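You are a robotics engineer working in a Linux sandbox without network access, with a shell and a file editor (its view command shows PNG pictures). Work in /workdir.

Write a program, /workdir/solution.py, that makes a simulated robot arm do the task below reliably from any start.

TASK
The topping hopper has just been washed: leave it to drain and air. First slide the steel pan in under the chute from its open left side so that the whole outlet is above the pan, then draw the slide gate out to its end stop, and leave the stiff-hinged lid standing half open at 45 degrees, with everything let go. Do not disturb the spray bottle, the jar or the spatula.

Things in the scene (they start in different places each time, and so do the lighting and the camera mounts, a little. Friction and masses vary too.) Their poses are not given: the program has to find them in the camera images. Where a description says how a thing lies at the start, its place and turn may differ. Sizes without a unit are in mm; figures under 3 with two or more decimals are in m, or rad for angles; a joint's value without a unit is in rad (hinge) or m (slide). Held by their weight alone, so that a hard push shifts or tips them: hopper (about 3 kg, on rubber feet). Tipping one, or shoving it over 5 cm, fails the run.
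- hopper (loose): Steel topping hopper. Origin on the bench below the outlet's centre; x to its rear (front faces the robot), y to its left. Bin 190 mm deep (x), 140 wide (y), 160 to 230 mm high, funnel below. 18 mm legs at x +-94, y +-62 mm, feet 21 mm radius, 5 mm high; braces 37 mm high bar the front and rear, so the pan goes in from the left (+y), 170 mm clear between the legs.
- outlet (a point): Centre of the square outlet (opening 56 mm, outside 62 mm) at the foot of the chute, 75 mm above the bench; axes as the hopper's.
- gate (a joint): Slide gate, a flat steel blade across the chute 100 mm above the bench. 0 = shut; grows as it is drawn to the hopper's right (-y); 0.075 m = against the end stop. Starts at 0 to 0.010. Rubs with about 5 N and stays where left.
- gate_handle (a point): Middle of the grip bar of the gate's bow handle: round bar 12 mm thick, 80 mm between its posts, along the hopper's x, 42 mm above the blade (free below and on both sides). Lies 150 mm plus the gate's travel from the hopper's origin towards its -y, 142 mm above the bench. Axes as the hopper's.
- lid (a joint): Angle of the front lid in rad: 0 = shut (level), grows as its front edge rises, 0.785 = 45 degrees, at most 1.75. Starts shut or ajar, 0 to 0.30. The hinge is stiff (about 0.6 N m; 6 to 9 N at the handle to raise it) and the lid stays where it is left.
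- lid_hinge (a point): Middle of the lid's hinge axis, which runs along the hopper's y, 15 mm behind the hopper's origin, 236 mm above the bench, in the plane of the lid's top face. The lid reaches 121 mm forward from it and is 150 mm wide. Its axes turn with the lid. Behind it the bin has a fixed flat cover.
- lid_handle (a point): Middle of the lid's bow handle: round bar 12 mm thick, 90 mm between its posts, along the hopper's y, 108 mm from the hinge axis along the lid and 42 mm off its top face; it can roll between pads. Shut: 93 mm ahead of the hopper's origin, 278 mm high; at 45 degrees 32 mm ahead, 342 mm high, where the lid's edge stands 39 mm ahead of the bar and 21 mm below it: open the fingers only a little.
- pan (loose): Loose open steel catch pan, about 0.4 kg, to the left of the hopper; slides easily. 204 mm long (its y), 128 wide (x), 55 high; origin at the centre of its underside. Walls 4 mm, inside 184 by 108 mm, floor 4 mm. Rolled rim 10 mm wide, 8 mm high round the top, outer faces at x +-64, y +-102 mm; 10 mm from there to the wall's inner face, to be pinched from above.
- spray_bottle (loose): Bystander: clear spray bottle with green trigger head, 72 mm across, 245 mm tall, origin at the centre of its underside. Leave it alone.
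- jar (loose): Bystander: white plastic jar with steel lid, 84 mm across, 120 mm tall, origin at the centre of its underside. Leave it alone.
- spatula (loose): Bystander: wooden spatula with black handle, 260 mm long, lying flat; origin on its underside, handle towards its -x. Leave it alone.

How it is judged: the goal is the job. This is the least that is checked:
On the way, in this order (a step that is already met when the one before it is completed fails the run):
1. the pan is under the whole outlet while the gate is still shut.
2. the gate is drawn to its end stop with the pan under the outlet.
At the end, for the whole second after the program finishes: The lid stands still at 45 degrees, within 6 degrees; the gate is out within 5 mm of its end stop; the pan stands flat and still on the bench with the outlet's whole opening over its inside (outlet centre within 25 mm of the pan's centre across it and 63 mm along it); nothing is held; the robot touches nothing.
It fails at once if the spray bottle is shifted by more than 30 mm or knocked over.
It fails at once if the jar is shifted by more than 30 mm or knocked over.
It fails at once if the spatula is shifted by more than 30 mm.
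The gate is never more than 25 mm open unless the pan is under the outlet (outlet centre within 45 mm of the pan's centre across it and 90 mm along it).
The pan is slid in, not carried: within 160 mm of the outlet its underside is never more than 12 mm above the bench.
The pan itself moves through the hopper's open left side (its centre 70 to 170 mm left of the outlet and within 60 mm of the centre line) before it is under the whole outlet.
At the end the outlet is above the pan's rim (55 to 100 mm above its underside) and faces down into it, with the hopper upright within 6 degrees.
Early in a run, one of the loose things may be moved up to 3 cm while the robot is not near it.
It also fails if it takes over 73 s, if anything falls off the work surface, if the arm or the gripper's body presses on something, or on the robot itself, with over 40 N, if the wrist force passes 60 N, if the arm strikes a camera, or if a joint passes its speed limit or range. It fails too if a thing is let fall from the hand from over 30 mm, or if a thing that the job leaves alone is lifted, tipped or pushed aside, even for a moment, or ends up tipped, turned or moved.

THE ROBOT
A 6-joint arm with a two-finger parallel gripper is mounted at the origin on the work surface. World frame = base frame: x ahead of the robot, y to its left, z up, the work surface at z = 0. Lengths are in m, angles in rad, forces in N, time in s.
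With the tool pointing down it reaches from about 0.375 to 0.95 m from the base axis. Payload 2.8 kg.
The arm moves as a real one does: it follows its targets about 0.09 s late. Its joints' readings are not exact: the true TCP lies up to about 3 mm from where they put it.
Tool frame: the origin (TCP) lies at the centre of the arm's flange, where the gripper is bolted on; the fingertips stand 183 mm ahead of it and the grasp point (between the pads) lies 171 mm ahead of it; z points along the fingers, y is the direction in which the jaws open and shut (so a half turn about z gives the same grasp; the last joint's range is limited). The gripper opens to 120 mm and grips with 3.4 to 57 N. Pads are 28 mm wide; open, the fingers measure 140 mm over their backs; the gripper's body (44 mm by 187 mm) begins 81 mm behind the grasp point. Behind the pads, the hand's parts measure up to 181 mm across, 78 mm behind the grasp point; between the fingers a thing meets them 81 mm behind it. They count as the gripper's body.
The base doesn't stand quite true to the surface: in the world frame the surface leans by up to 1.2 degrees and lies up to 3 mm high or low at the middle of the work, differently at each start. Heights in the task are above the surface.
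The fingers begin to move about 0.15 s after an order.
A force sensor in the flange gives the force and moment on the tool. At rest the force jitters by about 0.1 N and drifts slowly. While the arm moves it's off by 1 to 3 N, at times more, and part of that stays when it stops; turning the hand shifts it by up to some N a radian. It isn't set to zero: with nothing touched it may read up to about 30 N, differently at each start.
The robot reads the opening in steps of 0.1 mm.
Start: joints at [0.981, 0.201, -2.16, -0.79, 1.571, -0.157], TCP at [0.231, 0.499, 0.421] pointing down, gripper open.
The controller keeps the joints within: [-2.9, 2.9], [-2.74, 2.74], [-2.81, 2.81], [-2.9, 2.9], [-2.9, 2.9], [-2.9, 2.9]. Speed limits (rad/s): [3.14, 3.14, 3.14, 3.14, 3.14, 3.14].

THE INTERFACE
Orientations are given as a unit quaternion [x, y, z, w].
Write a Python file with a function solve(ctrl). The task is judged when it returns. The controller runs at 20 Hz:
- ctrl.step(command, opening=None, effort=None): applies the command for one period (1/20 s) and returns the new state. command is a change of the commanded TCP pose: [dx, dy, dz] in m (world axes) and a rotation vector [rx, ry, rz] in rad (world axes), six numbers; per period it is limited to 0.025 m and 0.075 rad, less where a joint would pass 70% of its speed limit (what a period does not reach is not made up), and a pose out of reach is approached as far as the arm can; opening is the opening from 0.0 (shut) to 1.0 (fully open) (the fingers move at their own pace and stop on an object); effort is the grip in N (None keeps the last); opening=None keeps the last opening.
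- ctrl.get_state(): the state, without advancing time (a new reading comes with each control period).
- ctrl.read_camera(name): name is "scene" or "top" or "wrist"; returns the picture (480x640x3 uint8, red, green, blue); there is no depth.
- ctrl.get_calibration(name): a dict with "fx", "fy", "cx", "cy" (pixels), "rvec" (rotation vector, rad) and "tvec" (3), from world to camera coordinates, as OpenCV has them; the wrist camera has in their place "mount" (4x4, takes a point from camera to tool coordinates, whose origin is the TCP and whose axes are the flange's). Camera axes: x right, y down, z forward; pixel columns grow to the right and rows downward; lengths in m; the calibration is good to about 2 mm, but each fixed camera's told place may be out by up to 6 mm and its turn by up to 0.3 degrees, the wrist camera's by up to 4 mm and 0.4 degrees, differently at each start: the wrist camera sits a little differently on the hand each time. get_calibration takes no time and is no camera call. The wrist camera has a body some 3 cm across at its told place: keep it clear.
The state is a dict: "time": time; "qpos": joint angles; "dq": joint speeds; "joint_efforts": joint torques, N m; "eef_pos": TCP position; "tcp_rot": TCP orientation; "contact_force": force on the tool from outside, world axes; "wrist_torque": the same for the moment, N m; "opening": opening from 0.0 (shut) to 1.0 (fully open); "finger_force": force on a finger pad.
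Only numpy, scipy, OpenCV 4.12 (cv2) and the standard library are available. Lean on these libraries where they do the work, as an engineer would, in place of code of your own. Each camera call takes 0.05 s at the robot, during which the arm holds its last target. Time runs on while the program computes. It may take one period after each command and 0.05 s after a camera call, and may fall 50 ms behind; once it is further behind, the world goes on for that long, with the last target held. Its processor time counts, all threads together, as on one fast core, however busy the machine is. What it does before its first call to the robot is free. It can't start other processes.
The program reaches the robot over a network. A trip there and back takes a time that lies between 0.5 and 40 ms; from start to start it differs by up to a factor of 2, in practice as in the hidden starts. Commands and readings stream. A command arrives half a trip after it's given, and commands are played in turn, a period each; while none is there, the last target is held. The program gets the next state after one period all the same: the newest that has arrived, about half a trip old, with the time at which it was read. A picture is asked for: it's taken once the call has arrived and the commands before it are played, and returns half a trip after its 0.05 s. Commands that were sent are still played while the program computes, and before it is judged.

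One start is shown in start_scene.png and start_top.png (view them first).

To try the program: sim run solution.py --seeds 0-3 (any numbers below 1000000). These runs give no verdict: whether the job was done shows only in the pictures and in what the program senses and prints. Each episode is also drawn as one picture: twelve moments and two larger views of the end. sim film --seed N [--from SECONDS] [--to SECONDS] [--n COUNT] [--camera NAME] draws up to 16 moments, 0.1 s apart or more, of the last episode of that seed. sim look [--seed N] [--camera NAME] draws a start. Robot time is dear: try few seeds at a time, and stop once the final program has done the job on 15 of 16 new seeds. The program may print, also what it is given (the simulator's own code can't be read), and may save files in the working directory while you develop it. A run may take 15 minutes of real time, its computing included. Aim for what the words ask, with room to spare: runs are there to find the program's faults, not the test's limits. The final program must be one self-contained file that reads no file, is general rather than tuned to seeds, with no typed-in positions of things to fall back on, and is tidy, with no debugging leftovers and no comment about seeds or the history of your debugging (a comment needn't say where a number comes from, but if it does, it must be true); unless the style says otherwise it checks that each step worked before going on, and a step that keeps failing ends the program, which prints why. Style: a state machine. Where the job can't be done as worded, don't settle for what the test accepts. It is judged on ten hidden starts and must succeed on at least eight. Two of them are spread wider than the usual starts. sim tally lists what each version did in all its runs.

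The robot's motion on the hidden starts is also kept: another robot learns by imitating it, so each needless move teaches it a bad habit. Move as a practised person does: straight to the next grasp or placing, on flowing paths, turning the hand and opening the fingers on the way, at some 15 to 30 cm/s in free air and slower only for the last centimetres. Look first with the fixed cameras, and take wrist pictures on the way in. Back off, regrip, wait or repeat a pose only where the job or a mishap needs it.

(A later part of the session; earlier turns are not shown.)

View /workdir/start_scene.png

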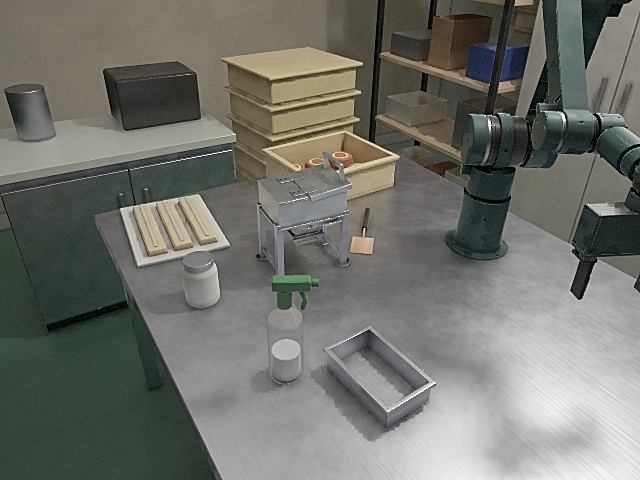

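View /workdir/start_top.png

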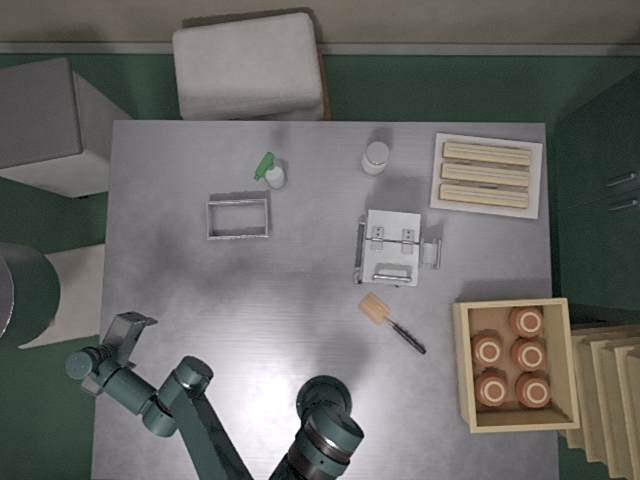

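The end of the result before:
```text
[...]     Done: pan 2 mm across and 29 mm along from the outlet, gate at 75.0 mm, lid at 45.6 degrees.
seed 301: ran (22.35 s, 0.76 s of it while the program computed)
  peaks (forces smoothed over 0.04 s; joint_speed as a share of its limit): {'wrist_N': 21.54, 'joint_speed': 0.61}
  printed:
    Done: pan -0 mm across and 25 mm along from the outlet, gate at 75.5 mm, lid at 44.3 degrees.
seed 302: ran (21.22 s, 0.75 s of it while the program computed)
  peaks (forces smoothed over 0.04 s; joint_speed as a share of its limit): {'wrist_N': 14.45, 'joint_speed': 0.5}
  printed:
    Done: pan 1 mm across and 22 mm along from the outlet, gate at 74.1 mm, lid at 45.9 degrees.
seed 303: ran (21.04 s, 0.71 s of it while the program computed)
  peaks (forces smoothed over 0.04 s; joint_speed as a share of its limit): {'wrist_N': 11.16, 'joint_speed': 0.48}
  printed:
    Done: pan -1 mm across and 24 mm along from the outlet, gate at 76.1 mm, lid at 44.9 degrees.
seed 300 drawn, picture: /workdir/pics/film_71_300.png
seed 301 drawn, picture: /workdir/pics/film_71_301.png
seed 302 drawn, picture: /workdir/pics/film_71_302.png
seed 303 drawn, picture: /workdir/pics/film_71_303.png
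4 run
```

```bash
cd /workdir && cat > ends.py <<'E'
import cv2,sys,glob,os,numpy as np
T=[]
for s in sys.argv[1:]:
    im=cv2.imread(max(glob.glob(f'pics/film_*_{s}.png'),key=os.path.getmtime))
    row=np.hstack([cv2.resize(x,(480,360),interpolation=cv2.INTER_CUBIC) for x in (im[20:200,20:260],im[470:650,920:1160],im[675:,:600],im[675:,600:])])
    cv2.putText(row,s,(5,350),0,1,(0,255,255),2);T.append(row)
cv2.imwrite('a.png',np.vstack(T))
E
sim run solution.py --seeds 304-307; python3 ends.py 300 301 302 303
```

View /workdir/a.png

```text
seed 304: ran (20.91 s, 0.53 s of it while the program computed)
  peaks (forces smoothed over 0.04 s; joint_speed as a share of its limit): {'wrist_N': 14.7, 'joint_speed': 0.5}
  printed:
    Done: pan 3 mm across and 24 mm along from the outlet, gate at 76.7 mm, lid at 45.3 degrees.
seed 305: ran (22.18 s, 1.0 s of it while the program computed)
  peaks (forces smoothed over 0.04 s; joint_speed as a share of its limit): {'wrist_N': 24.82, 'joint_speed': 0.43}
  printed:
    Done: pan 3 mm across and 27 mm along from the outlet, gate at 74.0 mm, lid at 44.4 degrees.
seed 306: ran (29.94 s, 2.04 s of it while the program computed)
  peaks (forces smoothed over 0.04 s; joint_speed as a share of its limit): {'wrist_N': 23.43, 'joint_speed': 0.45}
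  printed:
    5.6 s, turn_hopper: the hopper has been moved
    Done: pan 1 mm across and 26 mm along from the outlet, gate at 77.0 mm, lid at 42.3 degrees.
seed 307: ran (21.77 s, 0.61 s of it while the program computed)
  peaks (forces smoothed over 0.04 s; joint_speed as a share of its limit): {'wrist_N': 13.65, 'joint_speed': 0.56}
  printed:
    Done: pan 1 mm across and 27 mm along from the outlet, gate at 74.5 mm, lid at 44.6 degrees.
seed 304 drawn, picture: /workdir/pics/film_75_304.png
seed 305 drawn, picture: /workdir/pics/film_75_305.png
seed 306 drawn, picture: /workdir/pics/film_75_306.png
seed 307 drawn, picture: /workdir/pics/film_75_307.png
4 run
```

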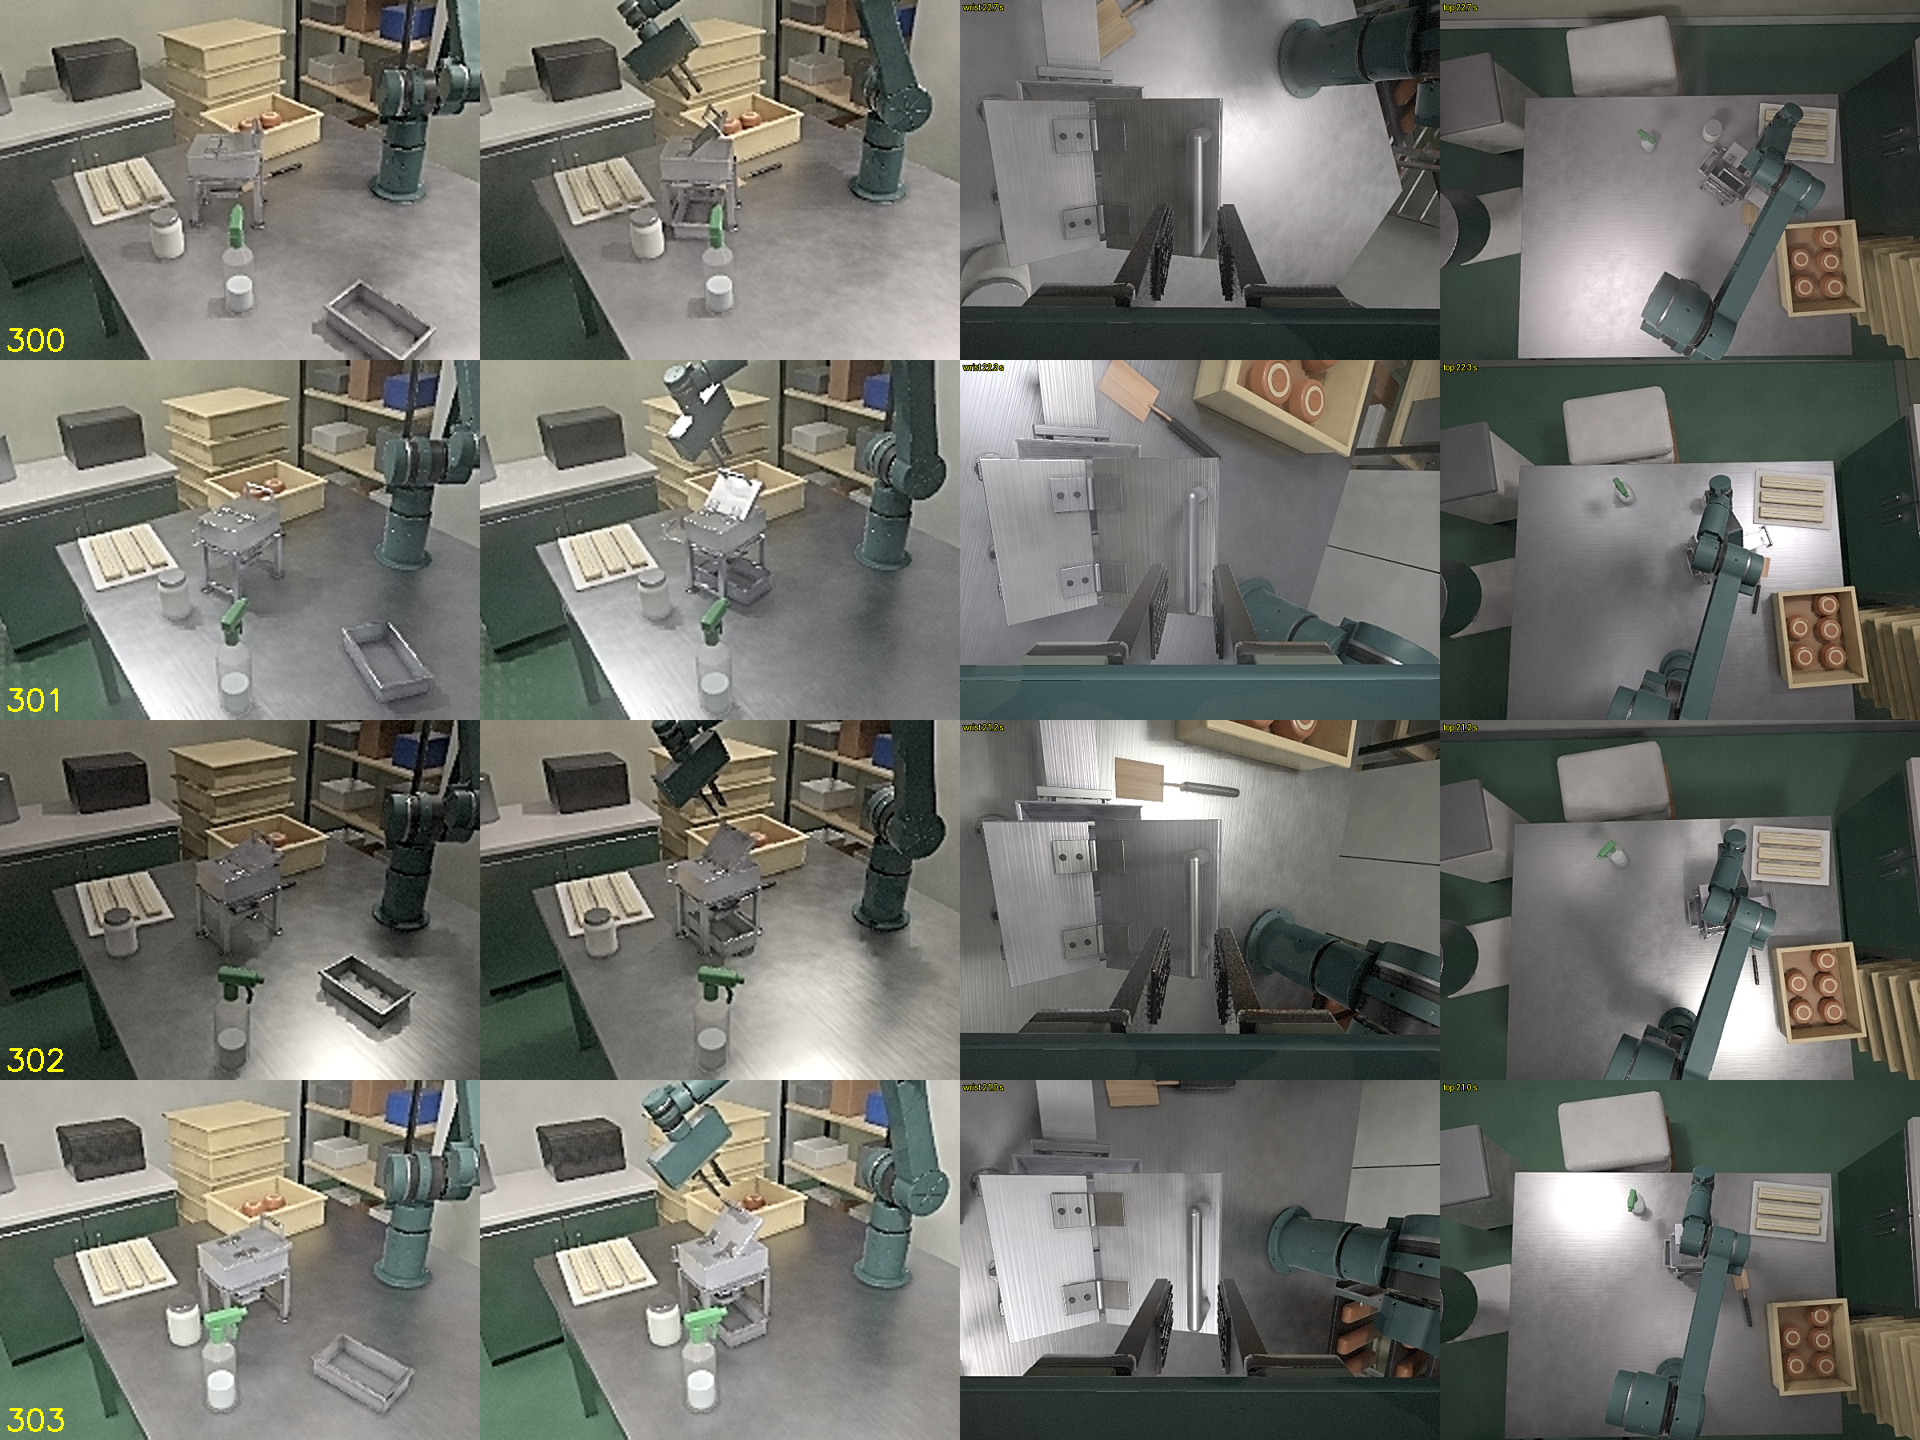

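```bash
cd /workdir && sim run solution.py --seeds 308-311; python3 ends.py 304 305 306 307
```

View /workdir/a.png

```text
seed 308: ran (28.78 s, 1.88 s of it while the program computed)
  peaks (forces smoothed over 0.04 s; joint_speed as a share of its limit): {'wrist_N': 25.51, 'joint_speed': 0.51}
  printed:
    Done: pan 0 mm across and 25 mm along from the outlet, gate at 77.6 mm, lid at 46.8 degrees.
seed 309: ran (21.22 s, 0.53 s of it while the program computed)
  peaks (forces smoothed over 0.04 s; joint_speed as a share of its limit): {'wrist_N': 9.51, 'joint_speed': 0.53}
  printed:
    Done: pan 3 mm across and 25 mm along from the outlet, gate at 74.8 mm, lid at 45.8 degrees.
seed 310: ran (20.68 s, 0.57 s of it while the program computed)
  peaks (forces smoothed over 0.04 s; joint_speed as a share of its limit): {'wrist_N': 17.88, 'joint_speed': 0.48}
  printed:
    Done: pan -2 mm across and 20 mm along from the outlet, gate at 73.9 mm, lid at 43.5 degrees.
seed 311: ran (21.18 s, 0.55 s of it while the program computed)
  peaks (forces smoothed over 0.04 s; joint_speed as a share of its limit): {'wrist_N': 10.65, 'joint_speed': 0.48}
  printed:
    Done: pan 0 mm across and 24 mm along from the outlet, gate at 75.7 mm, lid at 45.7 degrees.
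seed 308 drawn, picture: /workdir/pics/film_79_308.png
seed 309 drawn, picture: /workdir/pics/film_79_309.png
seed 310 drawn, picture: /workdir/pics/film_79_310.png
seed 311 drawn, picture: /workdir/pics/film_79_311.png
4 run
```

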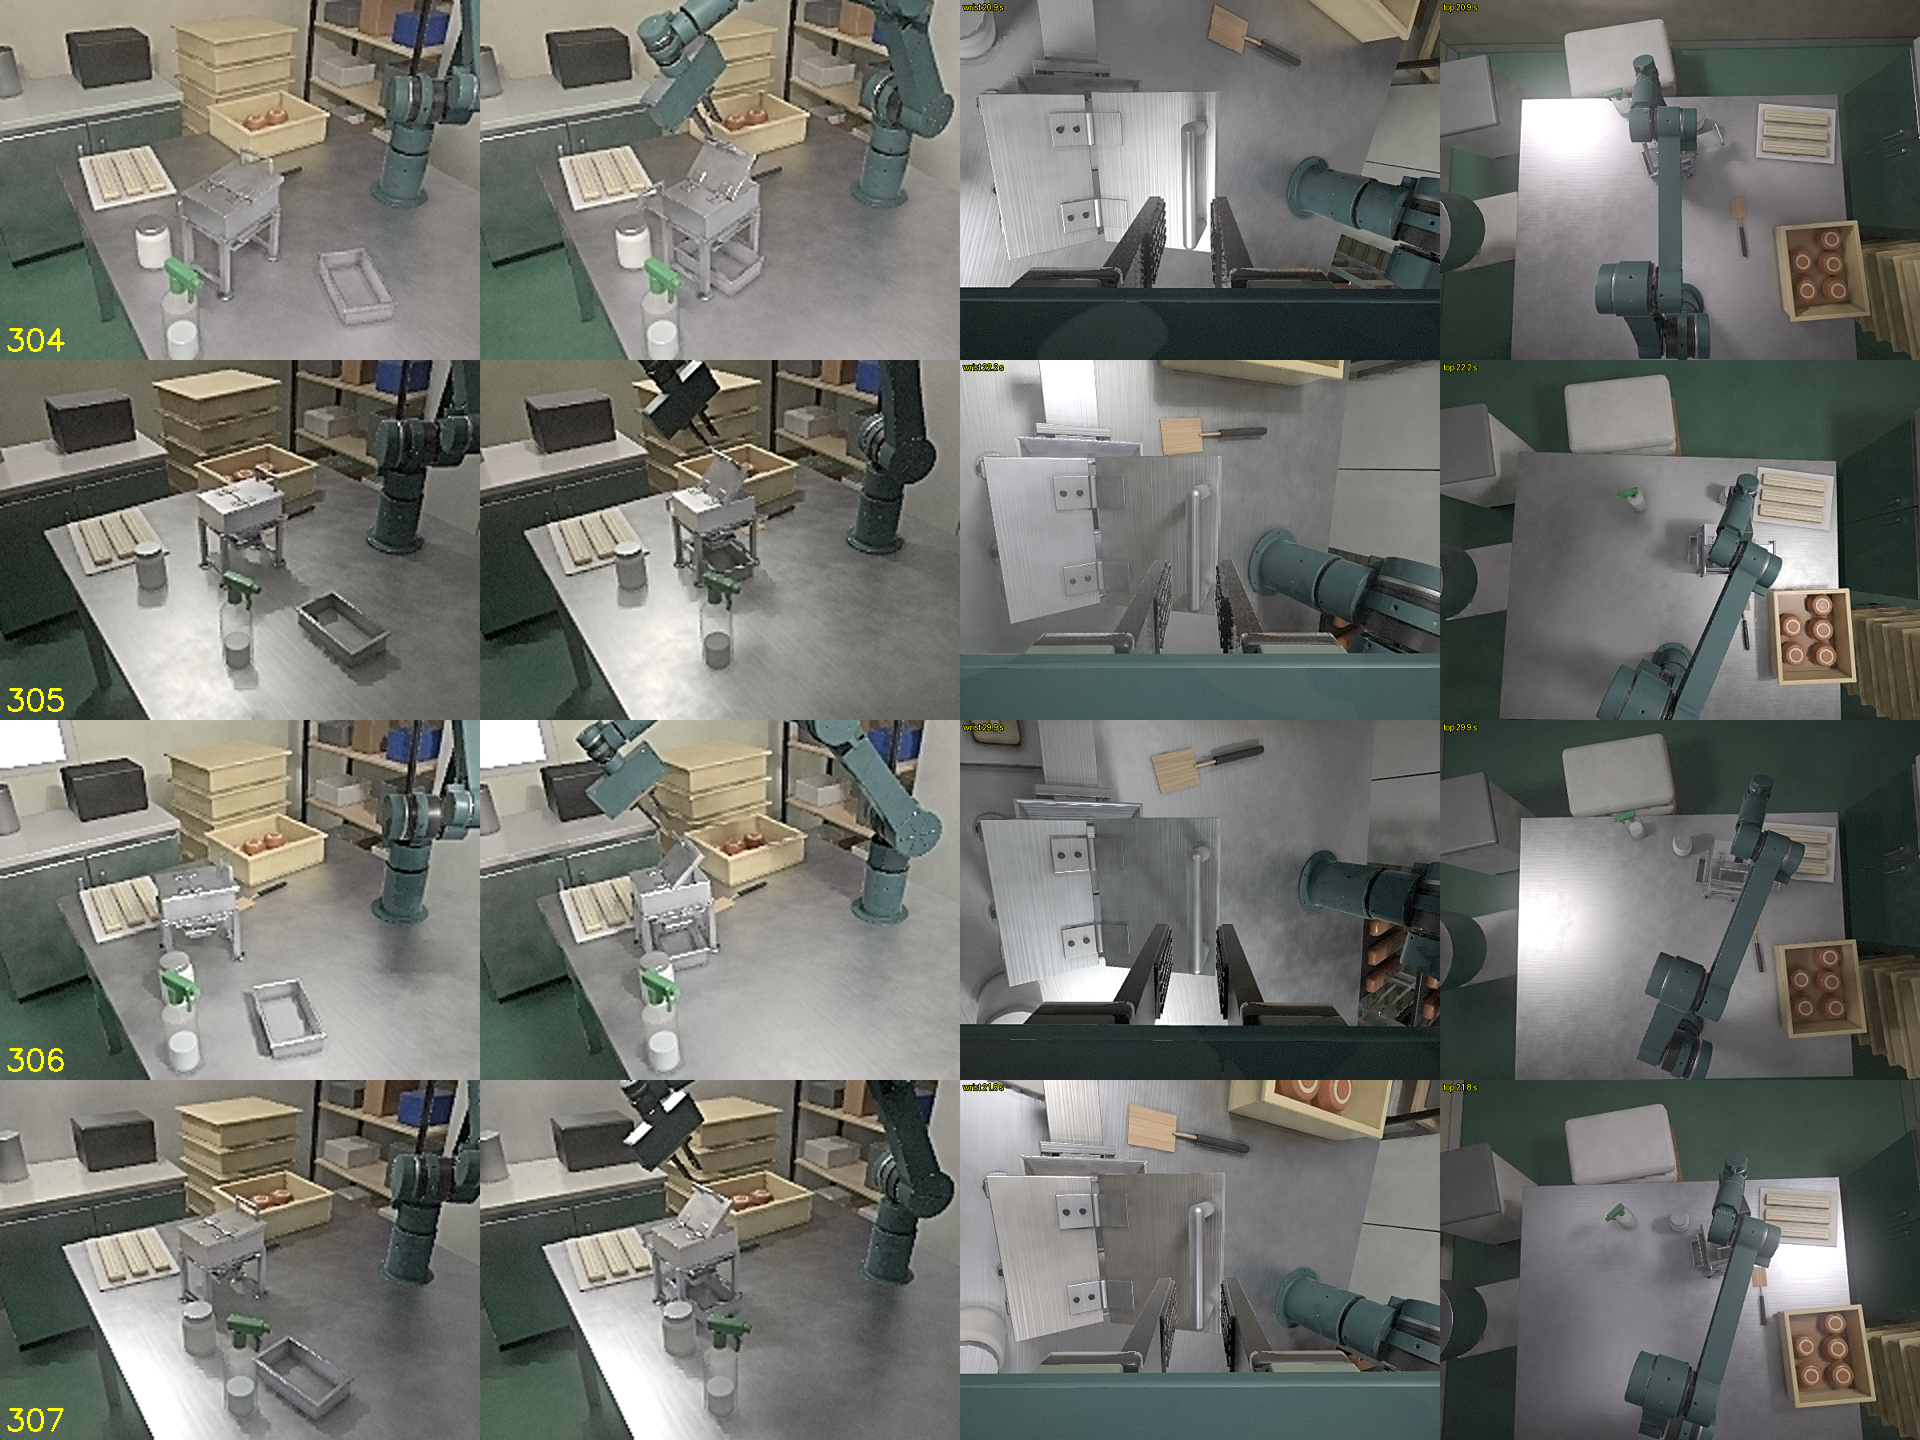

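```bash
cd /workdir && python3 ends.py 308 309 310 311; cp a.png b.png; sim run solution.py --seeds 312-315; python3 ends.py 312 313 314 315; sim tally; md5sum solution.py
```

View /workdir/b.png

View /workdir/a.png

```text
seed 312: ran (21.28 s, 0.62 s of it while the program computed)
  peaks (forces smoothed over 0.04 s; joint_speed as a share of its limit): {'wrist_N': 22.67, 'joint_speed': 0.52}
  printed:
    Done: pan 0 mm across and 24 mm along from the outlet, gate at 74.7 mm, lid at 44.7 degrees.
seed 313: ran (25.82 s, 1.09 s of it while the program computed)
  peaks (forces smoothed over 0.04 s; joint_speed as a share of its limit): {'wrist_N': 25.49, 'joint_speed': 0.53}
  printed:
    21.2 s, check_lid: the lid stands at 49 degrees
    Done: pan 2 mm across and 25 mm along from the outlet, gate at 74.6 mm, lid at 46.7 degrees.
seed 314: ran (21.18 s, 0.67 s of it while the program computed)
  peaks (forces smoothed over 0.04 s; joint_speed as a share of its limit): {'wrist_N': 10.91, 'joint_speed': 0.49}
  printed:
    Done: pan 0 mm across and 25 mm along from the outlet, gate at 76.5 mm, lid at 45.1 degrees.
seed 315: ran (20.72 s, 0.74 s of it while the program computed)
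  peaks (forces smoothed over 0.04 s; joint_speed as a share of its limit): {'wrist_N': 15.72, 'joint_speed': 0.62}
  printed:
    Done: pan -1 mm across and 24 mm along from the outlet, gate at 75.2 mm, lid at 45.4 degrees.
seed 312 drawn, picture: /workdir/pics/film_83_312.png
seed 313 drawn, picture: /workdir/pics/film_83_313.png
seed 314 drawn, picture: /workdir/pics/film_83_314.png
seed 315 drawn, picture: /workdir/pics/film_83_315.png
4 run
versions 1-10: 47 runs
version 11, fault.py: 1 runs, on seeds 3; peak wrist force 9 N, highest fall 0 mm, largest shift of a thing to be left alone 0 mm
version 12, fault.py: 1 runs, on seeds 3; peak wrist force 24 N, highest fall 0 mm, largest shift of a thing to be left alone 0 mm
version 13, solution.py: 4 runs, on seeds 100-103; peak wrist force 49 N, highest fall 0 mm, largest shift of a thing to be left alone 0 mm
version 14, dev.py: 2 runs, on seeds 100-101; peak wrist force 51 N, highest fall 0 mm, largest shift of a thing to be left alone 0 mm
version 15, dev.py: 2 runs, on seeds 100-101; peak wrist force 14 N, highest fall 0 mm, largest shift of a thing to be left alone 0 mm
version 16, fault.py: 1 runs, on seeds 101; peak wrist force 20 N, highest fall 0 mm, largest shift of a thing to be left alone 0 mm
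version 17, dev.py: 2 runs, on seeds 100,202; peak wrist force 26 N, highest fall 0 mm, largest shift of a thing to be left alone 0 mm
version 18, solution.py: 4 runs, on seeds 200-203; peak wrist force 26 N, highest fall 1 mm, largest shift of a thing to be left alone 0 mm
version 19, dev.py: 1 runs, on seeds 202; peak wrist force 24 N, highest fall 0 mm, largest shift of a thing to be left alone 0 mm
version 20, fault.py: 1 runs, on seeds 202; peak wrist force 17 N, highest fall 0 mm, largest shift of a thing to be left alone 0 mm
version 21, fault.py: 1 runs, on seeds 202; peak wrist force 25 N, highest fall 0 mm, largest shift of a thing to be left alone 0 mm
version 22, solution.py as it stands: 16 runs, on seeds 300-315; peak wrist force 26 N, highest fall 0 mm, largest shift of a thing to be left alone 0 mm
2905bf7c1a1fc47f77a771688d39eed8  solution.py
```

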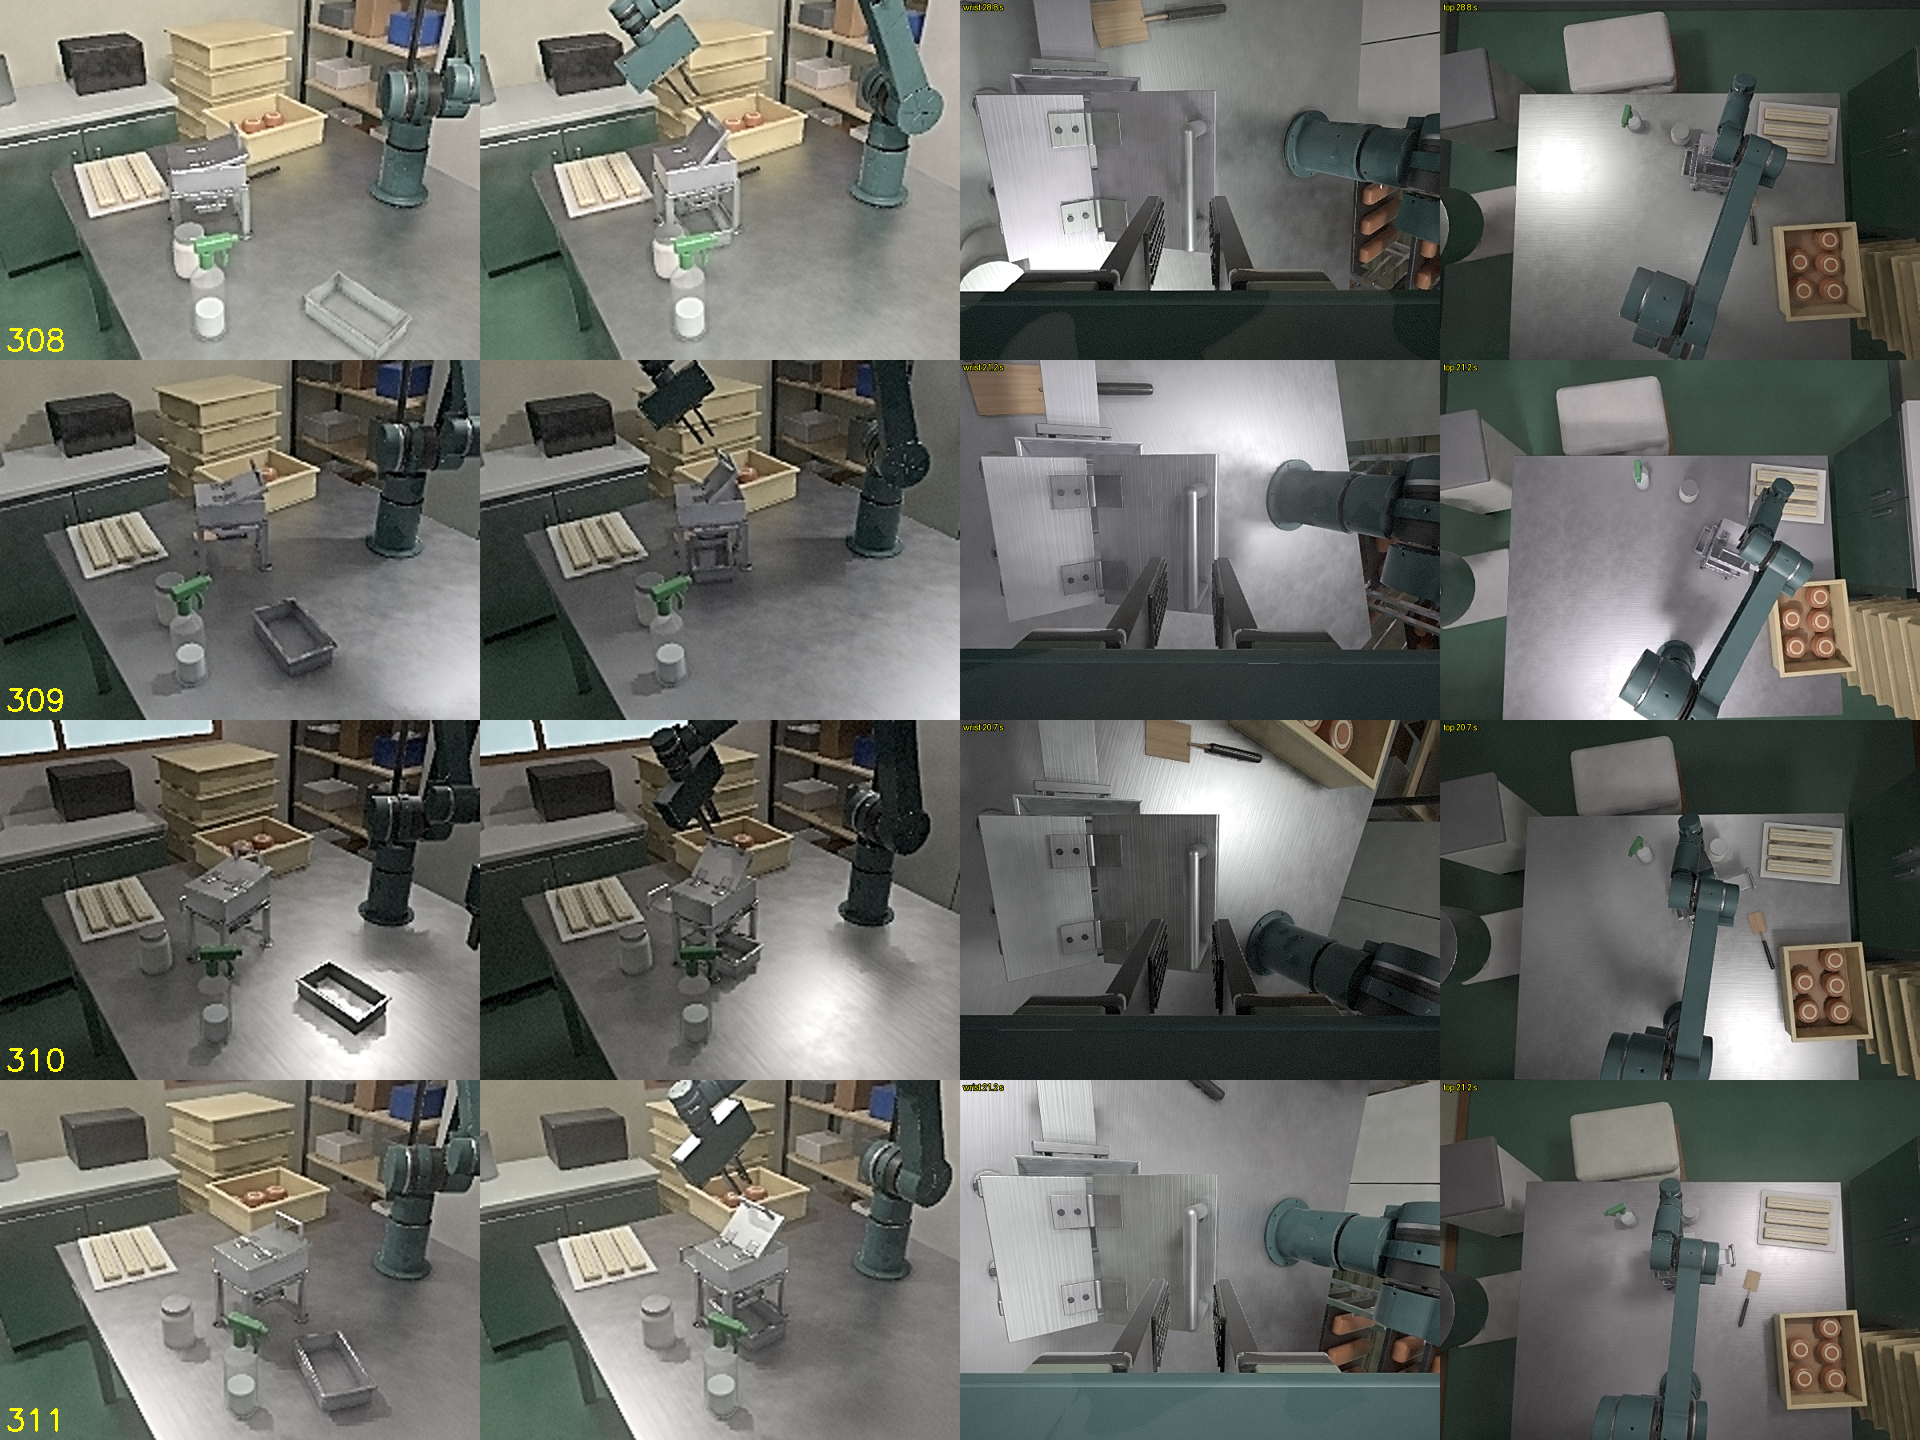

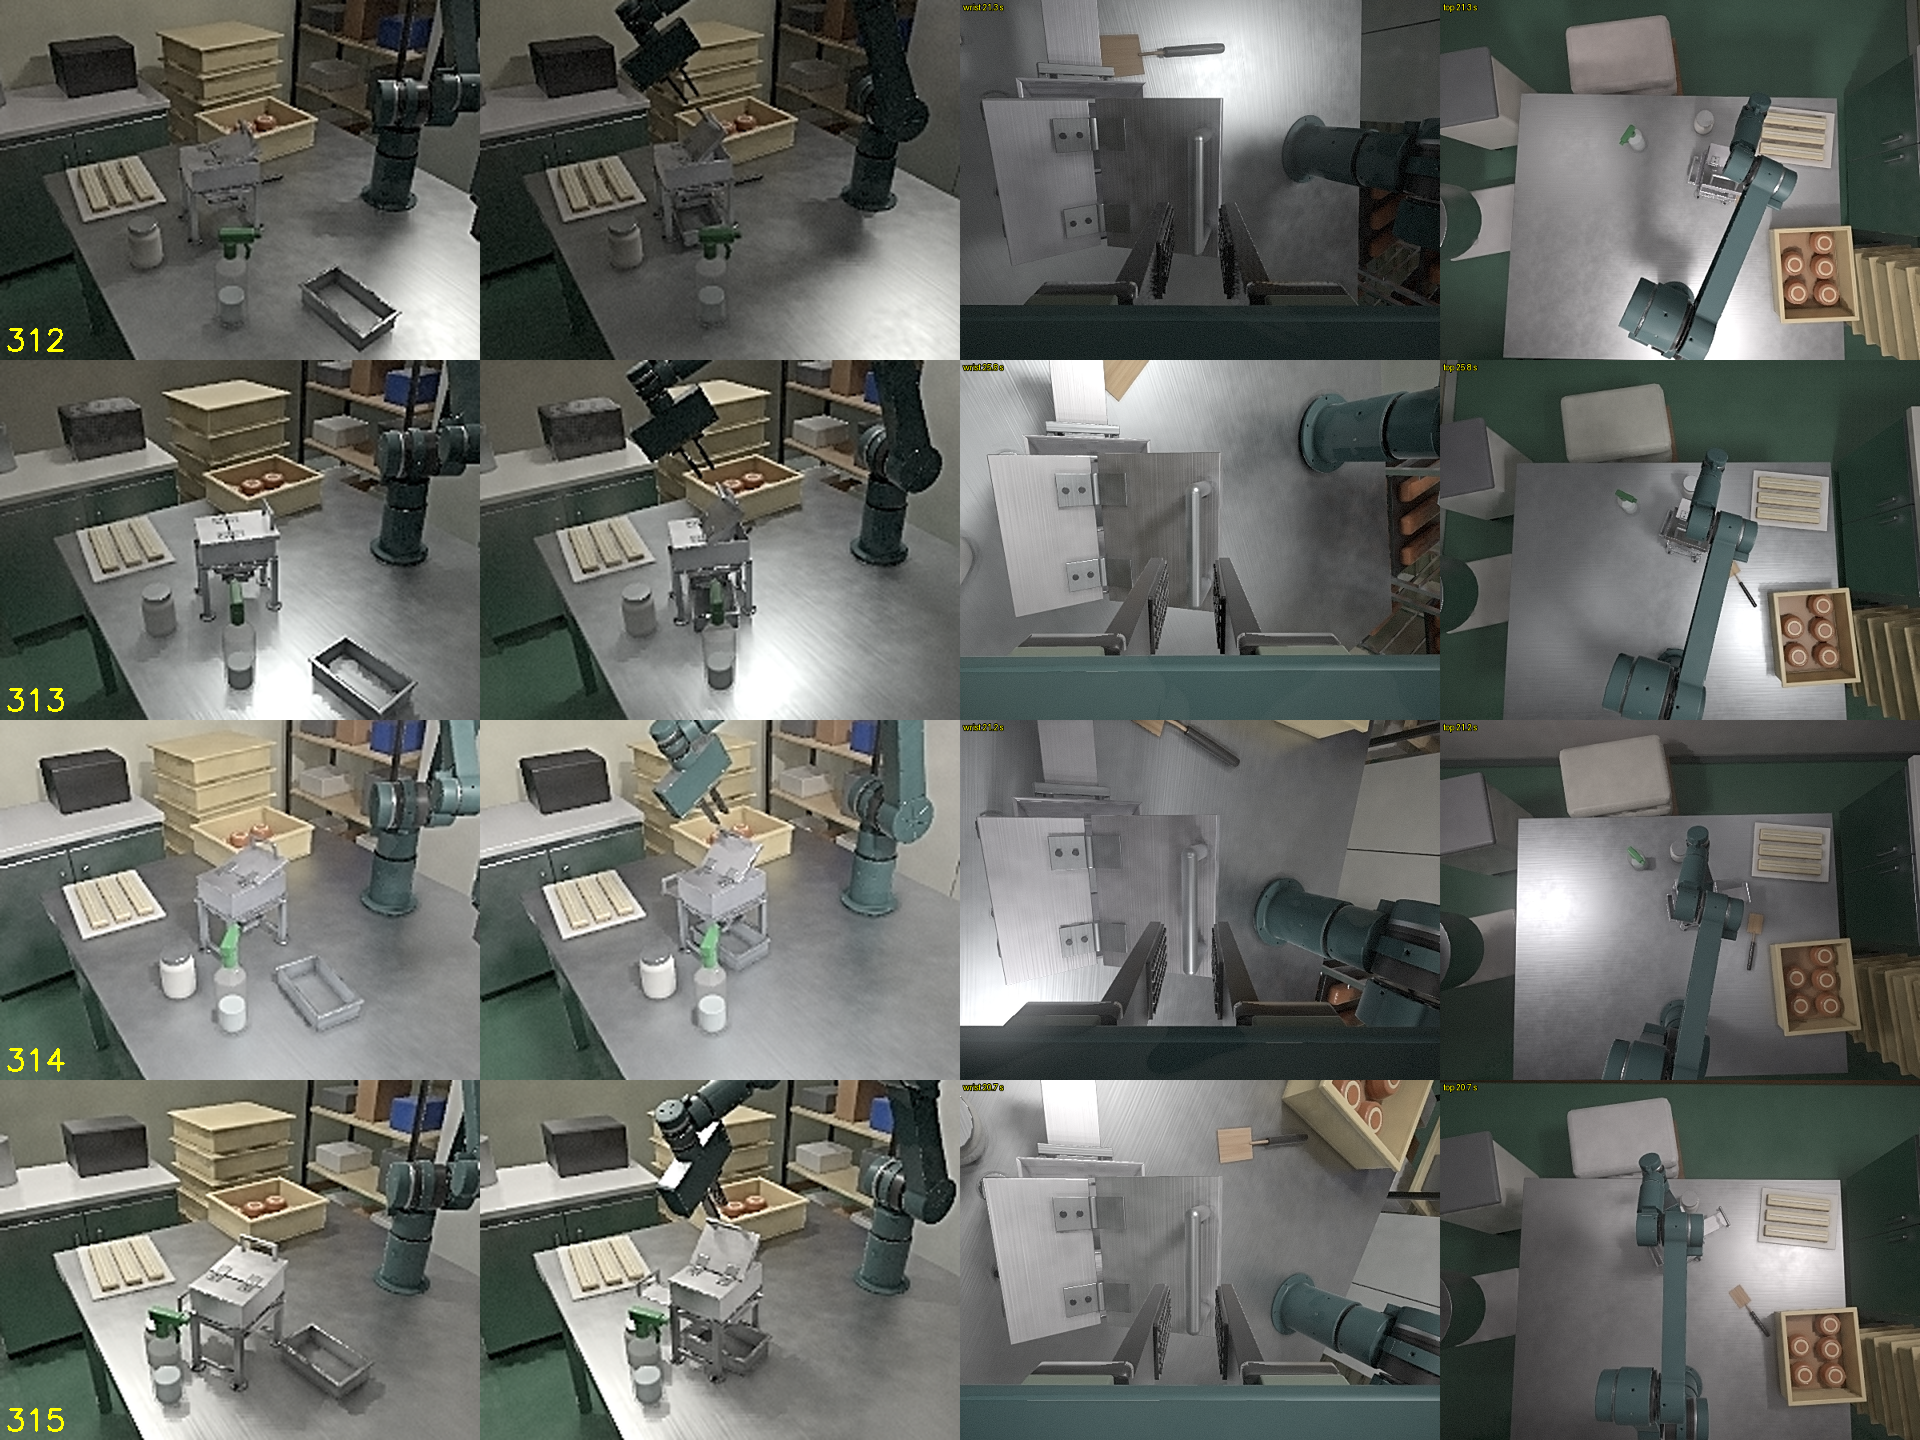

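```bash
cd /workdir && grep -n '#\|print(' solution.py | grep -v '# ----' | cut -c1-150; python3 - <<'E'
import ast,re
s=open('solution.py').read();t=ast.parse(s)
names=[n.name for n in ast.walk(t) if isinstance(n,(ast.FunctionDef,ast.ClassDef))]+[x.id for n in t.body if isinstance(n,ast.Assign) for g in n.targets for x in ast.walk(g) if isinstance(x,ast.Name)]+[a.asname or a.name for n in t.body if isinstance(n,(ast.Import,ast.ImportFrom)) for a in n.names]
print('unused:',[n for n in names if len(re.findall(r'\b'+n+r'\b',s))<2],re.findall(r'.*(?:seed|debug|pickle|\bopen\().*',s))
E
md5sum solution.py
```

```text
102:LID_BAR = np.array([-108, 0, 42]) * MM       # in the lid's frame, whose origin is the hinge
103:GATE_AJAR, GATE_STOP = 10 * MM, 75 * MM      # the most the gate is open at the start, and its end stop
104:GATE_BAR = np.array([0, -150, 142]) * MM     # in the gate's frame, the hopper's when shut
136:# Level outlines by which each thing is searched for.
142:# Boxes (low corner, high corner) that hide the edges behind them.
156:# Discs (x, y, radius) that cover the spatula, from the middle of its blade.
185:# camera: 4x4 from camera to world, or to the tool for the wrist; tool: the tool's pose, if so.
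193:GOOD_FIT, FAIR_FIT, POOR_FIT = 0.48, 0.42, 0.33     # how well a model's visible edges match the pictures
194:GREEN, WOOD = ((55, 40, 60), (69, 255, 255)), ((8, 45, 70), (18, 255, 255))     # HSV ranges
472:        root = vectors * np.sqrt(np.maximum(values, 0))     # x = prior + root @ u, with u ~ N(0, 1)
569:# A hand pose is the tool's frame moved to the grasp point between the pads.
571:PAN_REST = 22 * MM          # the pan's centre ends this far left of the outlet, leaving room for the hand
574:# Balls (x, y, z, radius) about the grasp point that cover the hand, its camera and the wrist.
580:# The same for the hopper's feet, the corners of its bin, and the stroke of its gate.
591:# How the pan is held: by its near (side = -1) or far (+1) long rim, and the wrist's lean to the robot.
614:# The hand leans out from the bin at the gate, and turns with the lid so that the bar need not roll.
618:# Control poses, in the hopper's frame, of the swings from one grasp to the next.
667:# For each pose of the pan: the gap to the hopper, and the room, in which a gap to a bystander counts half.
668:# least_room leaves out the first 3 cm, since where the pan already stands cannot be helped.
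675:    # Discs (x, y, radius): the feet and braces stop the pan's wall, the legs stop its rim.
746:            if abs(start[0]) < 0.04:        # already in line with the opening, and perhaps part way in
771:START_TCP = np.array([0.231, 0.499, 0.421])     # the controller's first target, from the robot's data
809:        if norm(self.state["eef_pos"] - START_TCP) < 12 * MM:       # the idle arm sags below its target
842:        # The picture is taken about a period before the reading that follows it.
902:            haste = np.clip((1.7 - np.abs(self.state["dq"]).max()) / 0.3, -1, 1)     # spare the joints
950:FINE_STATES, FINE_SLACK = [BENCH.start, LID, GATE], [1.5 * MM, 2 * DEG, 2 * MM]     # freed for a close picture
951:MOST_TURN, MOST_SHIFT = 18 * DEG, 40 * MM       # of the hopper, when room must be made for the pan
970:                print(f"{self.robot.state['time']:.1f} s, {state.__name__}: {setback}")
977:                    print(f"Stopped, the job is not done: {setback}")
1007:        world.find_spatula(self.last_top)       # placed by the camera errors as they are now known
1040:        # The pan, known in the hand and seen by all three cameras, ties their estimates to the hand.
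1082:        if self.gate_at_most == GATE_AJAR:      # its known range is a better guess than the fixed cameras'
1097:        rubbing = deque([8.0] * 5, maxlen=10)       # the pull while the gate slides, guessed high at first
1154:        print(f"Done: pan {x:.0f} mm across and {y:.0f} mm along from the outlet, "
1267:        passed = np.argmin([norm(pose[:3, 3] - robot.pose[:3, 3]) for pose in vias + way_in[:1]])     # on a retry
1300:        for _ in range(3):      # the fingers have yet to move, and the force settles to its zero
unused: [] []
2905bf7c1a1fc47f77a771688d39eed8  solution.py
```

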